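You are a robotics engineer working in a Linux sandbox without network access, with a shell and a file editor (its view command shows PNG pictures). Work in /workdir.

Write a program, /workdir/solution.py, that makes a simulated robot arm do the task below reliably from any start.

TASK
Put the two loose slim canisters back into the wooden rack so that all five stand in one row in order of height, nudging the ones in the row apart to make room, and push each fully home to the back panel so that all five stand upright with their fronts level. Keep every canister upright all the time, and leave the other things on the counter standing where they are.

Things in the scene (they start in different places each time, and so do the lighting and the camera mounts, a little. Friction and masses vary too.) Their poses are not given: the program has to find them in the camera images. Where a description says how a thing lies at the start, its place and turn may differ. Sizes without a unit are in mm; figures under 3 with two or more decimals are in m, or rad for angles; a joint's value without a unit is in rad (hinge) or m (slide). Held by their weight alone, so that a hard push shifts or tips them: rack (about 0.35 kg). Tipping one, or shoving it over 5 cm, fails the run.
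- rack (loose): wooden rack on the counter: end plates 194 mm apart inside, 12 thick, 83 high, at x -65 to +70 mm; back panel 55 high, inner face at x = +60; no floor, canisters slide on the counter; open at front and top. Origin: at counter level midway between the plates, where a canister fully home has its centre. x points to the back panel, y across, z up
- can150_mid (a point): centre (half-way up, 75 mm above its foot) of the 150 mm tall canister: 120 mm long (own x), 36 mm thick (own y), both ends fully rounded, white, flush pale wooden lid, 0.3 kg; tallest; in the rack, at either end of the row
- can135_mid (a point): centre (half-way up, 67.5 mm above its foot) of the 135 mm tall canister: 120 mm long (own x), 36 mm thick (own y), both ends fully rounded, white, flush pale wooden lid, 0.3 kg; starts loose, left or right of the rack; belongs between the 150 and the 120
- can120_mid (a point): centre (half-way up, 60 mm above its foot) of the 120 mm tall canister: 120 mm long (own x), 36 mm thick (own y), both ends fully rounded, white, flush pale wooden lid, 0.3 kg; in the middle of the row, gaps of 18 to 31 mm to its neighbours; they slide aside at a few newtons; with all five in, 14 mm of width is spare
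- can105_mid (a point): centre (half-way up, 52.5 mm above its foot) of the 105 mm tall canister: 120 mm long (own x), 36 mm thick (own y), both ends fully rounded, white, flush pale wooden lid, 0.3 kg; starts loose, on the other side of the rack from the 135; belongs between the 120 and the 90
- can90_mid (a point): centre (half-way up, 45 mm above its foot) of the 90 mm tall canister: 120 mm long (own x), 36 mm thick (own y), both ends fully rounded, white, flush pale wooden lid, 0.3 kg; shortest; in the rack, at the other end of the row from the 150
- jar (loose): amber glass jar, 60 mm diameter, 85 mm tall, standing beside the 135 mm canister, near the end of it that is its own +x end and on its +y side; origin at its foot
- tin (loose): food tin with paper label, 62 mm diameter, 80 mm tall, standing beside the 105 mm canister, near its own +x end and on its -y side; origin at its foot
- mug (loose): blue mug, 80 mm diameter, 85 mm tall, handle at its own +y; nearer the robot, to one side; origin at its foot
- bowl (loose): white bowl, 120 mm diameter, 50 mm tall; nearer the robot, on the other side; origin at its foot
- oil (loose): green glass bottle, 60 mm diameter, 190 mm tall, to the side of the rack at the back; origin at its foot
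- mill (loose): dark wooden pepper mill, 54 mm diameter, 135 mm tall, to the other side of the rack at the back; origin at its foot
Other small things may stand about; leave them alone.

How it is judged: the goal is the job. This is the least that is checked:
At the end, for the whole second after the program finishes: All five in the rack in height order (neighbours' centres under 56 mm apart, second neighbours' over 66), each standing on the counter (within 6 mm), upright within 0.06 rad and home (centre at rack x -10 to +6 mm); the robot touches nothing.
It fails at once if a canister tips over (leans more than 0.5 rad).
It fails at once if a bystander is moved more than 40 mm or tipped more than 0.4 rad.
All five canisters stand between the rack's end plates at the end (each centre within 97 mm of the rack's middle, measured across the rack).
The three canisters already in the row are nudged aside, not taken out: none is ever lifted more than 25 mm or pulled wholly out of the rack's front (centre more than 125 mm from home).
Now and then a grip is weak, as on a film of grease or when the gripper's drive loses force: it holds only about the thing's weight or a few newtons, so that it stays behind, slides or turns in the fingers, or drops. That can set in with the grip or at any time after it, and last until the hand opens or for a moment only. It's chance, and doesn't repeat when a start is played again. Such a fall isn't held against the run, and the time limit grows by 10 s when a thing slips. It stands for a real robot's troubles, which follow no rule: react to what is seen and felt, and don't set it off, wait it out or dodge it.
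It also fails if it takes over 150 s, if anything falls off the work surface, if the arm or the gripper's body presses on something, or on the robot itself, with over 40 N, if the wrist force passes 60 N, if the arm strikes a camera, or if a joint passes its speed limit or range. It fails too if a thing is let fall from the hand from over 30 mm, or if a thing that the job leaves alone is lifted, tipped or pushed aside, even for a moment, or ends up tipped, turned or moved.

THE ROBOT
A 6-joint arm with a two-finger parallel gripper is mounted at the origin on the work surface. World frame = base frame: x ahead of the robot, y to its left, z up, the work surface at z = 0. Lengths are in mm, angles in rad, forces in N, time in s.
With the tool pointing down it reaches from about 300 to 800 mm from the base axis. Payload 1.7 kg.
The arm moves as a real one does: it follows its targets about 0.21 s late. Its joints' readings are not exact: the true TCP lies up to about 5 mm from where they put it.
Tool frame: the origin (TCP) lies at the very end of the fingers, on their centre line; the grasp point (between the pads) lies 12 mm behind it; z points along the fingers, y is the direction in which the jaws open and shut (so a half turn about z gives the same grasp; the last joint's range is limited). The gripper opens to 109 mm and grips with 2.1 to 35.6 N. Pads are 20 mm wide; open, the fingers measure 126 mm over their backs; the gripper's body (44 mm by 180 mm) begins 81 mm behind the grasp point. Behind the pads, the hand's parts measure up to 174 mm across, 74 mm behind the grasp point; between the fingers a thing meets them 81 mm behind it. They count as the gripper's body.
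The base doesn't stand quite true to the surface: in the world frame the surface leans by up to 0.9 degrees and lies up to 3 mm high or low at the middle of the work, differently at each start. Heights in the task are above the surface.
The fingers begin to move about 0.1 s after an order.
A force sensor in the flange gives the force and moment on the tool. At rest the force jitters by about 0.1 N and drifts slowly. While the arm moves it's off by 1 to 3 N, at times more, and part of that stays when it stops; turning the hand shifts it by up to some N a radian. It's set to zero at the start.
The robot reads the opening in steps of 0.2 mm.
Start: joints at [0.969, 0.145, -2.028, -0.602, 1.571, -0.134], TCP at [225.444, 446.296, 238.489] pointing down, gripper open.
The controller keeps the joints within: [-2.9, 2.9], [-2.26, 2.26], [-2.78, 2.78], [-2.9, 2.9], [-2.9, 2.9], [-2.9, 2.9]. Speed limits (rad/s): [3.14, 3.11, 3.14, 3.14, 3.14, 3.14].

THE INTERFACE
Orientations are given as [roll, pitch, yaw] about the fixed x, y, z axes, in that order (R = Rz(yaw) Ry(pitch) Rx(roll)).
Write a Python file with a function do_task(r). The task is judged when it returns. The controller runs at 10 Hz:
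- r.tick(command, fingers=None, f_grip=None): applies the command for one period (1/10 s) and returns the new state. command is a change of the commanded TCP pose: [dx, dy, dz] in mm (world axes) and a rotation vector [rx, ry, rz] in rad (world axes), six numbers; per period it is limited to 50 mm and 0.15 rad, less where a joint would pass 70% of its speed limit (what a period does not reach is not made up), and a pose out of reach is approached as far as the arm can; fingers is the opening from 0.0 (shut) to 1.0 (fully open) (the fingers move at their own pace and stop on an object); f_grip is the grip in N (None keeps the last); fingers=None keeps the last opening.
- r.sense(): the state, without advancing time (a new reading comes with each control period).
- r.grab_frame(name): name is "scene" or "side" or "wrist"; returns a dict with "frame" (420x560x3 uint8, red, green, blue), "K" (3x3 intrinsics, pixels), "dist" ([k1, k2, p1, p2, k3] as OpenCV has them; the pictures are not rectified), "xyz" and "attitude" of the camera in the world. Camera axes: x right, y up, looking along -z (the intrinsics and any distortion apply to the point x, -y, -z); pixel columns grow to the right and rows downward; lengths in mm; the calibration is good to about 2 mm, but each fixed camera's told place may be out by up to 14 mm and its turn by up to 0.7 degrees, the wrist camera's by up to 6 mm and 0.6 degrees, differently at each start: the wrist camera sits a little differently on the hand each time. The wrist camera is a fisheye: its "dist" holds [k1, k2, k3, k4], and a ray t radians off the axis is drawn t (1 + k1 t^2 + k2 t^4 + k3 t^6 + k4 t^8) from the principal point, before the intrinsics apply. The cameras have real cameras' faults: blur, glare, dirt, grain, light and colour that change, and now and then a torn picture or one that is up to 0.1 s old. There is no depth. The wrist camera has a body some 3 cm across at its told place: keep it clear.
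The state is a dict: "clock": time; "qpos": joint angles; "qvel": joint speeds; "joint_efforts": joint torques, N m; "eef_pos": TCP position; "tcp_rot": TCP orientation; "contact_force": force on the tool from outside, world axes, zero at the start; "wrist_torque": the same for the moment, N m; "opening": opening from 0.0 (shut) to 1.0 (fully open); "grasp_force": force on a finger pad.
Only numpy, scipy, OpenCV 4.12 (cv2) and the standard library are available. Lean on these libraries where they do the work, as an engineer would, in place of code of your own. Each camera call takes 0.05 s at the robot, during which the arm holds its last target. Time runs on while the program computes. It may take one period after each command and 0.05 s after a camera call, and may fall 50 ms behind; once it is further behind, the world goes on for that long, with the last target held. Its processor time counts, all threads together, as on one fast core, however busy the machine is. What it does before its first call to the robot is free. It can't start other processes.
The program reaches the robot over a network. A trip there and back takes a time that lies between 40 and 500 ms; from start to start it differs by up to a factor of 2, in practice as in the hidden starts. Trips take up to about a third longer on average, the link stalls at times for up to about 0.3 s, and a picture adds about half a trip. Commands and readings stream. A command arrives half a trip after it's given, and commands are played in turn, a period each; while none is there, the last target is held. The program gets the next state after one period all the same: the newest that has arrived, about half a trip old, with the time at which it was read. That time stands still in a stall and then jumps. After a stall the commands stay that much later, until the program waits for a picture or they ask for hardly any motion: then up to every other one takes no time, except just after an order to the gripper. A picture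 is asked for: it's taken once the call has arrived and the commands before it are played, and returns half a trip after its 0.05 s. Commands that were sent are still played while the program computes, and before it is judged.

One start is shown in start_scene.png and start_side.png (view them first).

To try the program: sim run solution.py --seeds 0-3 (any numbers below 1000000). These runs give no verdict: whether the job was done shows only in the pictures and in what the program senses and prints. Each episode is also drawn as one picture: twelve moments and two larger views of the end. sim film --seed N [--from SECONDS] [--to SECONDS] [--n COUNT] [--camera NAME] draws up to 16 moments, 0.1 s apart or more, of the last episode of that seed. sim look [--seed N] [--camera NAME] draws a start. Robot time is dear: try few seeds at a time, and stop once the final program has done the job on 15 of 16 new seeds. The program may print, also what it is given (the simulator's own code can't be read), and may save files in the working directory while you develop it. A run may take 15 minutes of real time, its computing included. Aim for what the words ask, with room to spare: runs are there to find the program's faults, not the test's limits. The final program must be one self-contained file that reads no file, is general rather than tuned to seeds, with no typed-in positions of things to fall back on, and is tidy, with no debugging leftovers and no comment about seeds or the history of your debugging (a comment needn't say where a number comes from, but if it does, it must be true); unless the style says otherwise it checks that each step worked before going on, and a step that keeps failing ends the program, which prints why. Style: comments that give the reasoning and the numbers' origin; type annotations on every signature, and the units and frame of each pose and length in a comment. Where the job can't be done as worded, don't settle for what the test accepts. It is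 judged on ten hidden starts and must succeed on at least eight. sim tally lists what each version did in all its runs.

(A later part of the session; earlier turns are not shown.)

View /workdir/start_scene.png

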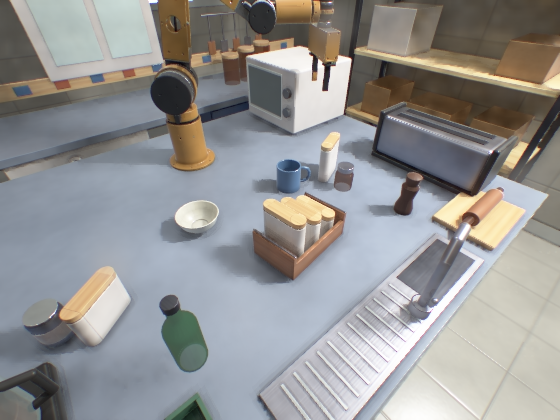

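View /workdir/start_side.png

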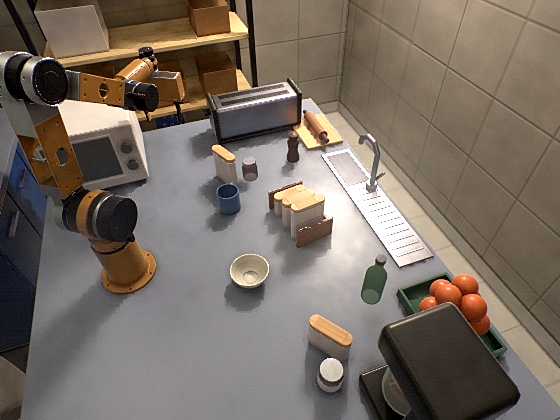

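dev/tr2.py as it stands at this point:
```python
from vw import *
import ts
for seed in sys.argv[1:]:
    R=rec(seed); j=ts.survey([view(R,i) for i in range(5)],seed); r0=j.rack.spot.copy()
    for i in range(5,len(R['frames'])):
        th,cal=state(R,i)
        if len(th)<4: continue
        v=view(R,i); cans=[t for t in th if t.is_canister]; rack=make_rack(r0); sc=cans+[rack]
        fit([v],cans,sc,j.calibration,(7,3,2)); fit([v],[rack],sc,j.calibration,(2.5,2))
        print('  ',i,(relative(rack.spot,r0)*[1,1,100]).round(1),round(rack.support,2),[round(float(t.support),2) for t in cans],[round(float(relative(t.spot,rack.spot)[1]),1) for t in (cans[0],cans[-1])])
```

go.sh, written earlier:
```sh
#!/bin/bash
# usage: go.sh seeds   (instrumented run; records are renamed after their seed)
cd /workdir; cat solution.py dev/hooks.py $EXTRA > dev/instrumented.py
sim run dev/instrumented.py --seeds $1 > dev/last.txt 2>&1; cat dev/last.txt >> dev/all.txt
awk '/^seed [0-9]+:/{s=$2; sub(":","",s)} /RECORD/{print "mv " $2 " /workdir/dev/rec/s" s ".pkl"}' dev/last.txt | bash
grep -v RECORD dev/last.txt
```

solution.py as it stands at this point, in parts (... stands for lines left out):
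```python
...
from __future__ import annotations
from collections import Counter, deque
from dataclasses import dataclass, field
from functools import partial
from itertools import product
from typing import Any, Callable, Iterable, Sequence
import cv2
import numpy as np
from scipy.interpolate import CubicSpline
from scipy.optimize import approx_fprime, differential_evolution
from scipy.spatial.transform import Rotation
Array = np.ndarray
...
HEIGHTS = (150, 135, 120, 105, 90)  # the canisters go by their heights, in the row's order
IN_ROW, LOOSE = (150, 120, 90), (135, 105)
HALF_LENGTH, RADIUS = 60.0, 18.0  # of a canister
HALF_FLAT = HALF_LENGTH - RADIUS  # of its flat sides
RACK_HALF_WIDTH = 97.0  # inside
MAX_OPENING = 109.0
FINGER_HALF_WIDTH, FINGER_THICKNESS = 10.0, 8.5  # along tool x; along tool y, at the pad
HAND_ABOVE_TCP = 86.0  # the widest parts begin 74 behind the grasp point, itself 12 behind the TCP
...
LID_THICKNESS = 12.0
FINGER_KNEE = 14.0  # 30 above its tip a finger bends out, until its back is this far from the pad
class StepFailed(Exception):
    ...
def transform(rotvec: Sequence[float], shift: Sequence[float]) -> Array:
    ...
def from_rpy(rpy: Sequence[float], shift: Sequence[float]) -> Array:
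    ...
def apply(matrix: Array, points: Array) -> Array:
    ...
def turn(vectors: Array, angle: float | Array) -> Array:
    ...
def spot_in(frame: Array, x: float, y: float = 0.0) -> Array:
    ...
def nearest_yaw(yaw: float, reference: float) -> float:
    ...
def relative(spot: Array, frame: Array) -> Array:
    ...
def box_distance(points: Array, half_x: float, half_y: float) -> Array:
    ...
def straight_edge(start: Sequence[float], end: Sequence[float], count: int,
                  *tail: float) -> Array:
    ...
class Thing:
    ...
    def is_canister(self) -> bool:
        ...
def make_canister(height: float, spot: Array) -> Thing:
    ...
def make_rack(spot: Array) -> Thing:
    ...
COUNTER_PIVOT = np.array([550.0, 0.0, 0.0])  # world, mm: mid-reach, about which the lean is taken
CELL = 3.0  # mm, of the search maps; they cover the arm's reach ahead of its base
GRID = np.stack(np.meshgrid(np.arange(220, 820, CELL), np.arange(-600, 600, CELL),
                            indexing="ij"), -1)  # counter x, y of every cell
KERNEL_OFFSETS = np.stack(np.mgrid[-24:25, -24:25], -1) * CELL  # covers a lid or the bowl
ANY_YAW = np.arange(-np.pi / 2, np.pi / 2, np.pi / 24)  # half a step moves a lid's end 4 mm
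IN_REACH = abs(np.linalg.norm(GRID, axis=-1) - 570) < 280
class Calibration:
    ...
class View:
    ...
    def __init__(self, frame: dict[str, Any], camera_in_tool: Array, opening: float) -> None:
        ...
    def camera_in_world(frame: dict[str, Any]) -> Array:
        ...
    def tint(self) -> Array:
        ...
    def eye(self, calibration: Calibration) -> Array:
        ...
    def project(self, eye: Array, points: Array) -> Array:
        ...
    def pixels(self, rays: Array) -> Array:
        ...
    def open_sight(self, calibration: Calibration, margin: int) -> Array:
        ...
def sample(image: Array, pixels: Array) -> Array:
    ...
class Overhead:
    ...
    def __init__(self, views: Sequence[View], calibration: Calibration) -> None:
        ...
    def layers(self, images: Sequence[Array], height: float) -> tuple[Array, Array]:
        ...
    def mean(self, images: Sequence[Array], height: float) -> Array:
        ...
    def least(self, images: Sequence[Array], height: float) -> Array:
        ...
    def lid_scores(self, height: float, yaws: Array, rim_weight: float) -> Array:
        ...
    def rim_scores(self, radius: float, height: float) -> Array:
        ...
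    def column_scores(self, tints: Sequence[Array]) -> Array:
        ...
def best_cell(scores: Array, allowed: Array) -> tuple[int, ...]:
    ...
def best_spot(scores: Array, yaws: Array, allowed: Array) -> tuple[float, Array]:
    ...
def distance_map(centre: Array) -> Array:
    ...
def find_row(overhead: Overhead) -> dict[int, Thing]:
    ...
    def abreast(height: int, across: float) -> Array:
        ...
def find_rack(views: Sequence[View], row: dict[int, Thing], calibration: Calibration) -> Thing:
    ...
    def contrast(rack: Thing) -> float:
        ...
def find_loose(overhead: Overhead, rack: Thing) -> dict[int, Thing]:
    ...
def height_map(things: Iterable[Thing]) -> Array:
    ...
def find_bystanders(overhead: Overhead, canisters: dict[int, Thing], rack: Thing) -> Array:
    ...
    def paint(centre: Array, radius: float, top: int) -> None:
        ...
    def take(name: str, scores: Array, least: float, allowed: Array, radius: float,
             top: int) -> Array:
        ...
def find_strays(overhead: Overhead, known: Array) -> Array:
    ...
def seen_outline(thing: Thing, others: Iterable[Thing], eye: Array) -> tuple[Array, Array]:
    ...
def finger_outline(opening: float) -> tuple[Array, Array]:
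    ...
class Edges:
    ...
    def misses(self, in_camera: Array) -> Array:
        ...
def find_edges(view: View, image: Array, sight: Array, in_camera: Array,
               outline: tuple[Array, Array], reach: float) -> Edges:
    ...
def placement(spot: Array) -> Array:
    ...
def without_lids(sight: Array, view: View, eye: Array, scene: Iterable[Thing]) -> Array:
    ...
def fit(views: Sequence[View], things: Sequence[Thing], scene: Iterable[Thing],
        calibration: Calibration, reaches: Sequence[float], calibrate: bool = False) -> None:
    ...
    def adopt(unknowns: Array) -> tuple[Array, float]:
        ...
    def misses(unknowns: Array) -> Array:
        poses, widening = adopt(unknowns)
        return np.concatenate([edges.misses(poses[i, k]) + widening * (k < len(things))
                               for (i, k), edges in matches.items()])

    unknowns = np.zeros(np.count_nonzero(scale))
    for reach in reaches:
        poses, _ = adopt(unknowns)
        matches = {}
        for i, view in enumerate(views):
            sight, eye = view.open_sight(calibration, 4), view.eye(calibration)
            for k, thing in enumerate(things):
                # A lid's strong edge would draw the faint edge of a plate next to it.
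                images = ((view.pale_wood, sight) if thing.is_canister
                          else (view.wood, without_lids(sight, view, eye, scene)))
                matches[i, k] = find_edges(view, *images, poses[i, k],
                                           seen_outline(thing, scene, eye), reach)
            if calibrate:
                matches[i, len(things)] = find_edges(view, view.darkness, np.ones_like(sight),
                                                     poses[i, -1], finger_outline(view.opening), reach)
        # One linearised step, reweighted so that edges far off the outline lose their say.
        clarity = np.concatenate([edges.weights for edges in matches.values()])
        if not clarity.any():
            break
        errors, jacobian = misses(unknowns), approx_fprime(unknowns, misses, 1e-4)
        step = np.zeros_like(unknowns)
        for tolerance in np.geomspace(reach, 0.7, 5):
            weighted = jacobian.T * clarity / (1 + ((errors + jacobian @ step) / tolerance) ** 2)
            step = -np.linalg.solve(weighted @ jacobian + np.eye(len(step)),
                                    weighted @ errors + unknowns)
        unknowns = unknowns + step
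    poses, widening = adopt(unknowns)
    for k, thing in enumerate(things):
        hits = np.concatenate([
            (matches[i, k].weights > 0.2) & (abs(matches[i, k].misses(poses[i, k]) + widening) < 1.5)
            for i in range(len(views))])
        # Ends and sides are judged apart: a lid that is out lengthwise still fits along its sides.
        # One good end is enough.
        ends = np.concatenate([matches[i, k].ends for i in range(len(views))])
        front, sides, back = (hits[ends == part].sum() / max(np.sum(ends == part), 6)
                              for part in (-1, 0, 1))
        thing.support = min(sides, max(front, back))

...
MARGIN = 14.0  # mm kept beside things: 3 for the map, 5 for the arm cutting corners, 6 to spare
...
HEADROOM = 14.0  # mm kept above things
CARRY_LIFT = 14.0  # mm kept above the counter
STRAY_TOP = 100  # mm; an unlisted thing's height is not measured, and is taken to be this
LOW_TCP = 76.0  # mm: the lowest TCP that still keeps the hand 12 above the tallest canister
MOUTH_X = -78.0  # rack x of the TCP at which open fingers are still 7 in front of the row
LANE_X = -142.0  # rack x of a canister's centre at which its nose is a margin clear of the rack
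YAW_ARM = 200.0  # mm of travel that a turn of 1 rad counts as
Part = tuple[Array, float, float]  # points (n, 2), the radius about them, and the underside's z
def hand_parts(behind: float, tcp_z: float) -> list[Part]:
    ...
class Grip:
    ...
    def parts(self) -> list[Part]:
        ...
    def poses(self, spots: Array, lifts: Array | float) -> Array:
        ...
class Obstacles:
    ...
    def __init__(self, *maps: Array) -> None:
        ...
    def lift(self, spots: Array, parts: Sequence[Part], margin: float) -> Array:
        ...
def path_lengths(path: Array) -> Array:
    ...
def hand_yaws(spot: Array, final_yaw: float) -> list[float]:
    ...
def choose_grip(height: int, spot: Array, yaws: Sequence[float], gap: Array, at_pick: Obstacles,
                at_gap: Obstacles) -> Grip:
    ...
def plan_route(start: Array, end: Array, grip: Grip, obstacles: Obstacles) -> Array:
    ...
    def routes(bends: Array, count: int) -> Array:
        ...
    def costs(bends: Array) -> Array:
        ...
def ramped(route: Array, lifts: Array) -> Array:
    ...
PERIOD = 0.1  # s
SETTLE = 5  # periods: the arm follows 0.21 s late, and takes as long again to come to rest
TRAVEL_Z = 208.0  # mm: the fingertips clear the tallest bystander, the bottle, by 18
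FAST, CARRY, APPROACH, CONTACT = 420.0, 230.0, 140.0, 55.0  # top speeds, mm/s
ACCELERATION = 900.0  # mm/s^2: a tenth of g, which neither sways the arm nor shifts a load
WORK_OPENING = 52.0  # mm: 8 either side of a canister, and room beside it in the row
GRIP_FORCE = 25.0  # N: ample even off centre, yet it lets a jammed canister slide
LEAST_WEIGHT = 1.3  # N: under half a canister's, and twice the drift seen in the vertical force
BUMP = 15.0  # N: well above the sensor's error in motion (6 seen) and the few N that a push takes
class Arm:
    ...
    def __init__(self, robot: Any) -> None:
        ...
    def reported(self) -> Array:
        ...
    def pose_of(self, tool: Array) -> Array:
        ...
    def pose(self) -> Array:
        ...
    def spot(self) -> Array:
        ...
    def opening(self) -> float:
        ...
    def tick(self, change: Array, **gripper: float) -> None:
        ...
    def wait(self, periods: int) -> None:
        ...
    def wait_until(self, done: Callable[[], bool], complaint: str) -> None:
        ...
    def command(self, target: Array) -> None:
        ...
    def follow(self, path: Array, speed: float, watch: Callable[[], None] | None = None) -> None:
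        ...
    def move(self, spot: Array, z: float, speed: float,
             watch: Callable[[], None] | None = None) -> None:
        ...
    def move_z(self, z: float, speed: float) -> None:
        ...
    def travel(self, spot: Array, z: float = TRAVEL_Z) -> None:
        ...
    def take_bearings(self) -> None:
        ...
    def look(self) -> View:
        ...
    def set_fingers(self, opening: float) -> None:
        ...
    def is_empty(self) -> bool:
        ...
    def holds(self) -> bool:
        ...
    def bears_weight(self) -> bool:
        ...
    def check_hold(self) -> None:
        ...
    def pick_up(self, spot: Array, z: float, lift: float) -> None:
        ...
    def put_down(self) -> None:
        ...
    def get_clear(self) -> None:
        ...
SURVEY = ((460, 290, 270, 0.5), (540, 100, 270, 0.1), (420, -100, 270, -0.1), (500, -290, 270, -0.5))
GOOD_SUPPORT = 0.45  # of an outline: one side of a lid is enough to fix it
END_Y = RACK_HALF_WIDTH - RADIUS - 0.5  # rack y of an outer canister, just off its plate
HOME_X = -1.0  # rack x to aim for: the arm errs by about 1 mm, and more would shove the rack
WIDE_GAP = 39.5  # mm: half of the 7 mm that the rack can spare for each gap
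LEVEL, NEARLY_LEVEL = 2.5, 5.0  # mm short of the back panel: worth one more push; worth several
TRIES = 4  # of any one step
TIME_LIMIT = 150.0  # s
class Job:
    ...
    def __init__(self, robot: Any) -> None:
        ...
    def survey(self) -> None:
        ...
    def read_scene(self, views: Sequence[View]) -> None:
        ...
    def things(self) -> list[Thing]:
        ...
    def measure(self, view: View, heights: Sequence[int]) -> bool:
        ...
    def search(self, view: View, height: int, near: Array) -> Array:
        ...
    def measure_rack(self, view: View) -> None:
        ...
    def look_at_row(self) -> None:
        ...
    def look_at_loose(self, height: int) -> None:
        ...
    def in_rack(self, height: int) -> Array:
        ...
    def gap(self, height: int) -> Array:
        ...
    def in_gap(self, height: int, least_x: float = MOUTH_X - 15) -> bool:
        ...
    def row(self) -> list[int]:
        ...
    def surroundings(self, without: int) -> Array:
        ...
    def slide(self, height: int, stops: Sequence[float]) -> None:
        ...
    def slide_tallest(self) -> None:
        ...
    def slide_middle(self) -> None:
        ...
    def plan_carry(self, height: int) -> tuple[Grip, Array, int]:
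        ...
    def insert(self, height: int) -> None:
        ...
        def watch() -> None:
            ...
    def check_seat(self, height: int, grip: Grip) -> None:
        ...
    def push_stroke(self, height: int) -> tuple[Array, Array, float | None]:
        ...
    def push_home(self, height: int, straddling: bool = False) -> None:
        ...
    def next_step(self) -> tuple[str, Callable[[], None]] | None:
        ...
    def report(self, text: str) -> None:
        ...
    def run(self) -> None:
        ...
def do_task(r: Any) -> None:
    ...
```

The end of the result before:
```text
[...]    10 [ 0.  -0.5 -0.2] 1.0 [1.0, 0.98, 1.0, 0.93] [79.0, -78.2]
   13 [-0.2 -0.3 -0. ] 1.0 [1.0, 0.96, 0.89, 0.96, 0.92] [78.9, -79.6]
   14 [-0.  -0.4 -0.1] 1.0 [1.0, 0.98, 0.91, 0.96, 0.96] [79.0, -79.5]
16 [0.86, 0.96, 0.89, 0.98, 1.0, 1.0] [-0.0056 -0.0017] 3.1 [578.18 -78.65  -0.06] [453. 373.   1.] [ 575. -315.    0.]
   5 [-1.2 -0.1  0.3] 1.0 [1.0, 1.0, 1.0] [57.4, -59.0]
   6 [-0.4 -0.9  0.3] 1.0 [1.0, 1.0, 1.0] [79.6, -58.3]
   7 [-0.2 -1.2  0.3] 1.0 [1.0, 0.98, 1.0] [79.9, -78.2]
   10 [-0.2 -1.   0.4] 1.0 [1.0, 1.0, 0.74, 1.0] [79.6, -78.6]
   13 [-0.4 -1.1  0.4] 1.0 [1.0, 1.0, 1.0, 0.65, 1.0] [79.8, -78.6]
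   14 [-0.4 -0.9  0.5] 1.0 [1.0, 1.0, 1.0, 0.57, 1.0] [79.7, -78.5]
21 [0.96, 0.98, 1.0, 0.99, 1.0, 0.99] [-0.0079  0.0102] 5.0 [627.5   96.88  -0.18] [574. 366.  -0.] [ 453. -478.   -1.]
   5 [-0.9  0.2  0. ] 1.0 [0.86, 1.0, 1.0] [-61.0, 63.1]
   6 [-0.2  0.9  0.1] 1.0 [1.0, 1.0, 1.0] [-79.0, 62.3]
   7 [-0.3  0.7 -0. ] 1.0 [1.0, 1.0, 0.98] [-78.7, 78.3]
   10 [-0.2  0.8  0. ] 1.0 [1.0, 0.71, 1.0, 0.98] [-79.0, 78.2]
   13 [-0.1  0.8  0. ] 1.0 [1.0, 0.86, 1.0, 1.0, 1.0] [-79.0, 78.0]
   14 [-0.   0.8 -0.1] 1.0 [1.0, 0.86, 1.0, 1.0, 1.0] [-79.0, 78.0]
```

```bash
cd /workdir; python3 - <<'E'
s=open('solution.py').read()
a='''        # One good end is enough.
'''
assert a in s
s=s.replace(a,'''        # Any two of the three will do, as neighbours may spoil the sides, and the rack one end.
''')
a='''        front, sides, back = (hits[ends == part].sum() / max(np.sum(ends == part), 6)
                              for part in (-1, 0, 1))
        thing.support = min(sides, max(front, back))
'''
assert a in s
s=s.replace(a,'''        thing.support = np.median([hits[ends == part].sum() / max(np.sum(ends == part), 6)
                                   for part in (-1, 0, 1)])
''')
open('solution.py','w').write(s)
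E
cd dev; python3 tr2.py 3 11 16 21 | cut -c1-90; cat > inj_base.py <<'E'

# ---- dev fault injection: FAULTS = {grip number: (ticks after the order, hidden)}
_tick = Spy.tick
def tick(s, c, **k):
    if not hasattr(s, 'n'): s.n = 0; s.age = None; s.weak = False
    if k.get('fingers') == 0 and sys._getframe(3).f_code.co_name == 'pick_up': s.n += 1; s.age = 0
    elif k.get('fingers'): s.age = None; s.weak = False
    if s.age is not None:
        if s.n in FAULTS and s.age == FAULTS[s.n][0]: s.weak = True; k['f_grip'] = 2.1; print('      INJECT grip', s.n, FAULTS[s.n])
        s.age += 1
    st = _tick(s, c, **k)
    if s.weak and FAULTS[s.n][1] and st['grasp_force'] > 0.8: st = dict(st, grasp_force=25.0)
    return st
import sys
Spy.tick = tick
E
(echo "FAULTS={2:(24,False),4:(36,False)}"; cat inj_base.py) > injA.py; (echo "FAULTS={1:(16,True),3:(0,True),5:(34,True)}"; cat inj_base.py) > injB.py
EXTRA=dev/injA.py ./go.sh 33; EXTRA=dev/injB.py ./go.sh 26
```

```text
3 [0.98, 1.0, 1.0, 1.0, 1.0, 1.0] [ 0.0028 -0.004 ] -0.8 [ 574.61 -113.82    0.04] [475. 3
   5 [-0.6  0.7  0.1] 1.0 [1.0, 1.0, 1.0] [-59.6, 59.8]
   6 [0.4 1.8 0.1] 1.0 [1.0, 1.0, 1.0] [-79.8, 58.7]
   7 [0.7 1.6 0. ] 1.0 [1.0, 1.0, 1.0] [-79.5, 78.4]
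   10 [0.7 1.7 0. ] 1.0 [1.0, 1.0, 0.89, 1.0] [-79.6, 78.3]
   13 [0.8 1.6 0.1] 1.0 [1.0, 1.0, 1.0, 0.9, 1.0] [-79.9, 78.6]
   14 [0.8 1.8 0.2] 1.0 [1.0, 0.86, 1.0, 1.0, 1.0] [-80.0, 78.3]
11 [1.0, 0.93, 0.84, 0.78, 1.0, 1.0] [-0.0048 -0.0071] -1.4 [ 571.11 -110.76   -0.2 ] [427
   5 [-0.3 -0.2 -0. ] 1.0 [0.86, 1.0, 0.98] [62.7, -61.4]
   6 [-0.1 -0.4 -0.1] 1.0 [0.98, 1.0, 1.0] [78.7, -61.1]
   7 [-0.2 -0.3 -0.1] 1.0 [1.0, 1.0, 0.96] [78.6, -78.5]
   10 [ 0.  -0.5 -0.2] 1.0 [1.0, 0.98, 1.0, 0.93] [79.0, -78.2]
   13 [-0.2 -0.3 -0. ] 1.0 [1.0, 0.96, 0.89, 0.96, 0.92] [78.9, -79.6]
   14 [-0.  -0.4 -0.1] 1.0 [1.0, 0.98, 0.91, 0.96, 0.96] [79.0, -79.5]
16 [0.9, 0.96, 0.89, 0.98, 1.0, 1.0] [-0.0056 -0.0017] 3.1 [578.18 -78.65  -0.06] [453. 37
   5 [-1.2 -0.1  0.3] 1.0 [1.0, 1.0, 1.0] [57.4, -59.0]
   6 [-0.4 -0.9  0.3] 1.0 [1.0, 1.0, 1.0] [79.6, -58.3]
   7 [-0.2 -1.2  0.3] 1.0 [1.0, 0.98, 1.0] [79.9, -78.2]
   10 [-0.2 -1.   0.4] 1.0 [1.0, 1.0, 0.74, 1.0] [79.6, -78.6]
   13 [-0.4 -1.1  0.4] 1.0 [1.0, 1.0, 1.0, 0.65, 1.0] [79.8, -78.6]
   14 [-0.4 -0.9  0.5] 1.0 [1.0, 1.0, 1.0, 0.57, 1.0] [79.7, -78.5]
21 [0.96, 1.0, 1.0, 0.99, 1.0, 0.99] [-0.0079  0.0102] 5.0 [627.5   96.88  -0.18] [574. 36
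   5 [-0.9  0.2  0. ] 1.0 [0.86, 1.0, 1.0] [-61.0, 63.1]
   6 [-0.2  0.9  0.1] 1.0 [1.0, 1.0, 1.0] [-79.0, 62.3]
   7 [-0.3  0.7 -0. ] 1.0 [1.0, 1.0, 1.0] [-78.7, 78.3]
   10 [-0.2  0.8  0. ] 1.0 [1.0, 0.71, 1.0, 1.0] [-79.0, 78.2]
   13 [-0.1  0.8  0. ] 1.0 [1.0, 0.86, 1.0, 1.0, 1.0] [-79.0, 78.0]
   14 [-0.   0.8 -0.1] 1.0 [1.0, 0.86, 1.0, 1.0, 1.0] [-79.0, 78.0]
seed 33: ran (114.86 s, 1.98 s of it while the program computed)
  peaks (forces smoothed over 0.04 s; joint_speed as a share of its limit): {'wrist_N': 5.49, 'joint_speed': 0.54}
  printed:
          mount [-0.0012  0.006  -0.0096] [-1.5  5.3 -0.2] lean [-0.004   0.0057  0.    ] 0.8 rack [676.15 133.47  -0.1 ] [1.0, 0.96, 1.0, 0.98, 1.0, 1.0]
          fit f5 150 d[0.9 0.1 1.4] s0.86; 120 d[0.8 0.1 0.3] s1.00; 90 d[ 0.1 -0.2  0. ] s1.00
          fit f5 55 d[-0.   0.1  0.2] s1.00
     15.2 s: slide the 150 aside
          fit f6 150 d[-0.  -0.   0.1] s1.00; 120 d[-0.2 -0.1 -0.2] s1.00; 90 d[-0.1 -0.1 -0.2] s1.00
          fit f6 55 d[ 0.7 -0.6 -0.1] s1.00
     24.4 s: slide the 120 and the 90 aside
          INJECT grip 2 (24, False)
     29.6 s: the grip gave way (opening 36 mm, 2 N)
          fit f7 150 d[-0.1  0.1  0.1] s1.00; 120 d[ 3.1 -6.9 14.6] s0.43; 90 d[ 8.8 -1.2  0.1] s0.71
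          fit f7 120 d[-0.1 -0.4  2.2] s0.98
          fit f7 55 d[-0.2  0.2  0. ] s1.00
     35.1 s: slide the 120 and the 90 aside
          fit f8 150 d[ 0.1 -0.3 -0.4] s1.00; 120 d[ 0.6 -0.3 -0.1] s1.00; 90 d[-8.8 -0.1 -0.3] s1.00
          fit f8 55 d[-0.  -0.1 -0.1] s1.00
     46.6 s: put the 105 in
          fit f9 105 d[-1.6  0.7  0. ] s1.00
          plan 0 76.0 lift 14.0 end lift 14.0 len 517.0
          INJECT grip 4 (36, False)
     56.8 s: the grip gave way (opening 36 mm, 2 N)
          fit f10 150 d[-0.   0.1  0.1] s1.00; 120 d[-0.2 -0.1  0.1] s1.00; 90 d[-0.  -0.   0.1] s1.00
          fit f10 55 d[ 0. -0. -0.] s1.00
     62.7 s: put the 105 in
          fit f11 105 d[ 1.6  1.  -0.1] s1.00
          plan 0 76.0 lift 14.0 end lift 14.0 len 154.0
          fit f12 119 d[-0.6 -0.1  1.3] s1.00
          fit f13 150 d[-0.   0.   0.2] s1.00; 120 d[0.2 0.5 0.4] s1.00; 105 d[0.8 1.5 5.2] s1.00; 90 d[ 0.  -0.1  0.7] s1.00
          fit f13 55 d[-0.  0.  0.] s1.00
     83.0 s: put the 135 in
          fit f14 135 d[ 0.3 -0.5 -0.1] s1.00
          plan 0 76.0 lift 14.0 end lift 14.0 len 619.0
          fit f15 149 d[-0.4  1.2 -2.6] s1.00
          fit f16 150 d[ 0.1 -0.2 -0.6] s1.00; 135 d[0.6 1.8 4.4] s1.00; 120 d[ 0.  -0.   0.1] s1.00; 105 d[ 0.  -0.1  0.2] s1.00; 90 d[ 0.  -0.  -0.7] s1.00
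          fit f16 55 d[ 0.1 -0.1  0.1] s1.00
    107.0 s: push the 90 home
          fit f17 150 d[ 0.  -0.  -0.1] s1.00; 135 d[0.1 0.1 0.3] s1.00; 120 d[ 0.1 -0.  -0. ] s1.00; 105 d[ 0.1  0.1 -0. ] s1.00; 90 d[0.2 0.  0.6] s1.00
          fit f17 55 d[-0.2  0.2  0. ] s1.00
    113.2 s: rack x, y (mm) of the 150: -1.5, 78.7; 135: -0.2, 41.5; 120: -0.2, 0.4; 105: 0.0, -37.8; 90: -0.6, -78.5
    113.2 s: done
seed 33 drawn, picture: /workdir/pics/film_25_33.png
1 run
seed 26: ran (120.49 s, 3.77 s of it while the program computed)
  peaks (forces smoothed over 0.04 s; joint_speed as a share of its limit): {'wrist_N': 5.38, 'joint_speed': 0.45}
  printed:
          mount [ 0.005   0.0055 -0.0089] [ 0.  -4.2 -0.2] lean [-0.0041 -0.0007 -0.    ] -1.0 rack [602.14 -32.95   0.1 ] [0.89, 1.0, 1.0, 1.0, 1.0, 1.0]
          fit f5 150 d[0.  0.7 0.7] s1.00; 120 d[ 0.4 -0.1  0. ] s1.00; 90 d[-0.2  0.1  0.1] s1.00
          fit f5 55 d[-0.8  0.2  0.3] s1.00
     13.6 s: slide the 150 aside
          INJECT grip 1 (16, True)
          fit f6 150 d[  0.3 -10.   -1.3] s0.14; 120 d[-0.  -0.   0.2] s1.00; 90 d[ 0.  -0.  -0.1] s1.00
          fit f6 150 d[-2.7 -0.  -2.2] s1.00
          fit f6 55 d[0.  0.1 0.1] s1.00
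     22.1 s: slide the 150 aside
          fit f7 150 d[-0.2  1.2  0.5] s1.00; 120 d[-0.1 -0.  -0.1] s1.00; 90 d[-0.2  0.  -0.1] s1.00
          fit f7 55 d[0.3 0.2 0.1] s1.00
     31.0 s: slide the 120 and the 90 aside
          INJECT grip 3 (0, True)
     36.2 s: the canister stayed behind
          fit f8 150 d[ 0. -0.  0.] s1.00; 120 d[-0.   0.2  0.3] s1.00; 90 d[ 8.5 -8.5 -0.2] s0.46
          fit f8 55 d[ 0.  -0.1  0. ] s0.50
          fit f8 55 d[ 0.  -0.1  0. ] s0.50
     41.2 s: put the 105 in
          fit f9 105 d[0.7 1.4 0.9] s1.00
          plan 0 76.0 lift 97.0 end lift 14.0 len 643.0
          fit f10 119 d[-0.9 -0.7  1.6] s1.00
          fit f11 150 d[-0.4 -2.   2.8] s1.00; 120 d[ 1.8  6.3 10.7] s1.00; 105 d[ 0.   9.8 16.4] s1.00; 90 d[-1.2  1.2 -8.2] s0.37
          fit f11 90 d[-8.1 -3.4 -3.2] s0.00
          fit f12 150 d[-0.1 -0.  -0. ] s1.00; 120 d[-0.2  0.1  0. ] s1.00; 105 d[ 0.  0. -0.] s1.00; 90 d[ -1.3   0.5 -10.4] s0.41
          fit f12 90 d[0. 0. 0.] s0.00
          fit f13 150 d[-0.  -0.1 -0.3] s1.00; 120 d[-0.1 -0.  -0.3] s1.00; 105 d[0.3 0.2 0.4] s1.00; 90 d[-1.3  1.6 -6.8] s0.45
          fit f13 55 d[ 2.  -2.3  3. ] s1.00
     68.5 s: put the 135 in
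          fit f14 135 d[ 1.8 -0.7 -0.1] s1.00
          plan 0 76.0 lift 14.0 end lift 14.0 len 818.0
          INJECT grip 5 (34, True)
     80.6 s: the canister has slid down to the counter
          fit f15 150 d[0.1 0.1 0.1] s1.00; 120 d[ 0.1 -0.   0.3] s1.00; 105 d[-0.2 -0.2 -0.3] s1.00; 90 d[-0.  -0.6 -2. ] s0.37
          fit f15 90 d[-8.3 -3.6 -3.4] s0.00
          fit f16 150 d[-0.2 -0.2  0.3] s1.00; 120 d[-0.1  0.  -0.2] s1.00; 105 d[-0.   0.  -0.2] s0.95; 90 d[ 0.2 -1.1 -3.2] s0.39
          fit f16 90 d[0. 0. 0.] s0.00
          fit f17 150 d[ 0.1  0.1 -1. ] s1.00; 120 d[-0.   0.  -0.1] s1.00; 105 d[0.3 0.2 0.4] s1.00; 90 d[ 0.  -0.3 -1.3] s0.57
          fit f17 55 d[ 0.3 -0.1 -0.1] s1.00
     89.9 s: put the 135 in
          fit f18 135 d[ 0.5 -0.1  0.4] s1.00
          plan 0 76.0 lift 14.0 end lift 14.0 len 132.0
          fit f19 149 d[-1.3 -1.6  4.6] s0.86
          fit f20 150 d[ 0.2 -0.1  0.7] s1.00; 135 d[0.9 1.9 0.6] s1.00; 120 d[ 1.5 -1.6 -2.7] s0.68; 105 d[-0.2 -1.  -3. ] s1.00; 90 d[-0.4 -0.5 -1.3] s0.42
          fit f20 90 d[-8.3 -3.6 -3.4] s0.00
          fit f21 150 d[-0.2 -0.   0.1] s1.00; 135 d[-0.4  0.5 -1. ] s1.00; 120 d[-0.2  0.1  0.1] s1.00; 105 d[ 0.3 -0.   0. ] s1.00; 90 d[-0.3 -0.6 -2. ] s0.41
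          fit f21 90 d[0. 0. 0.] s0.00
          fit f22 150 d[-0.  -0.  -0.5] s1.00; 135 d[-0.2 -0.8  0.9] s1.00; 120 d[-0.2 -0.1 -0.3] s1.00; 105 d[0.1 0.4 0.6] s1.00; 90 d[-0.3  0.1 -0.5] s0.43
          fit f22 90 d[2.1 2.5 3.8] s1.00
          fit f22 55 d[ 0.7 -0.2 -0.6] s0.50
          fit f22 55 d[ 0.6 -0.2 -0.5] s0.50
    112.8 s: push the 105 home
          fit f23 150 d[ 0.2 -0.   0.5] s1.00; 135 d[0.5 0.5 0.2] s1.00; 120 d[ 0.4 -0.1  0.1] s0.67; 105 d[-0.2  5.   9.5] s0.94; 90 d[-0.2 -0.5 -0.5] s1.00
          fit f23 55 d[ 0.4  0.2 -0.1] s1.00
    119.0 s: rack x, y (mm) of the 150: -2.3, 79.5; 135: -0.7, 43.6; 120: -1.2, 5.1; 105: -1.5, -32.7; 90: 0.7, -71.8
    119.0 s: done
seed 26 drawn, picture: /workdir/pics/film_26_26.png
1 run
```

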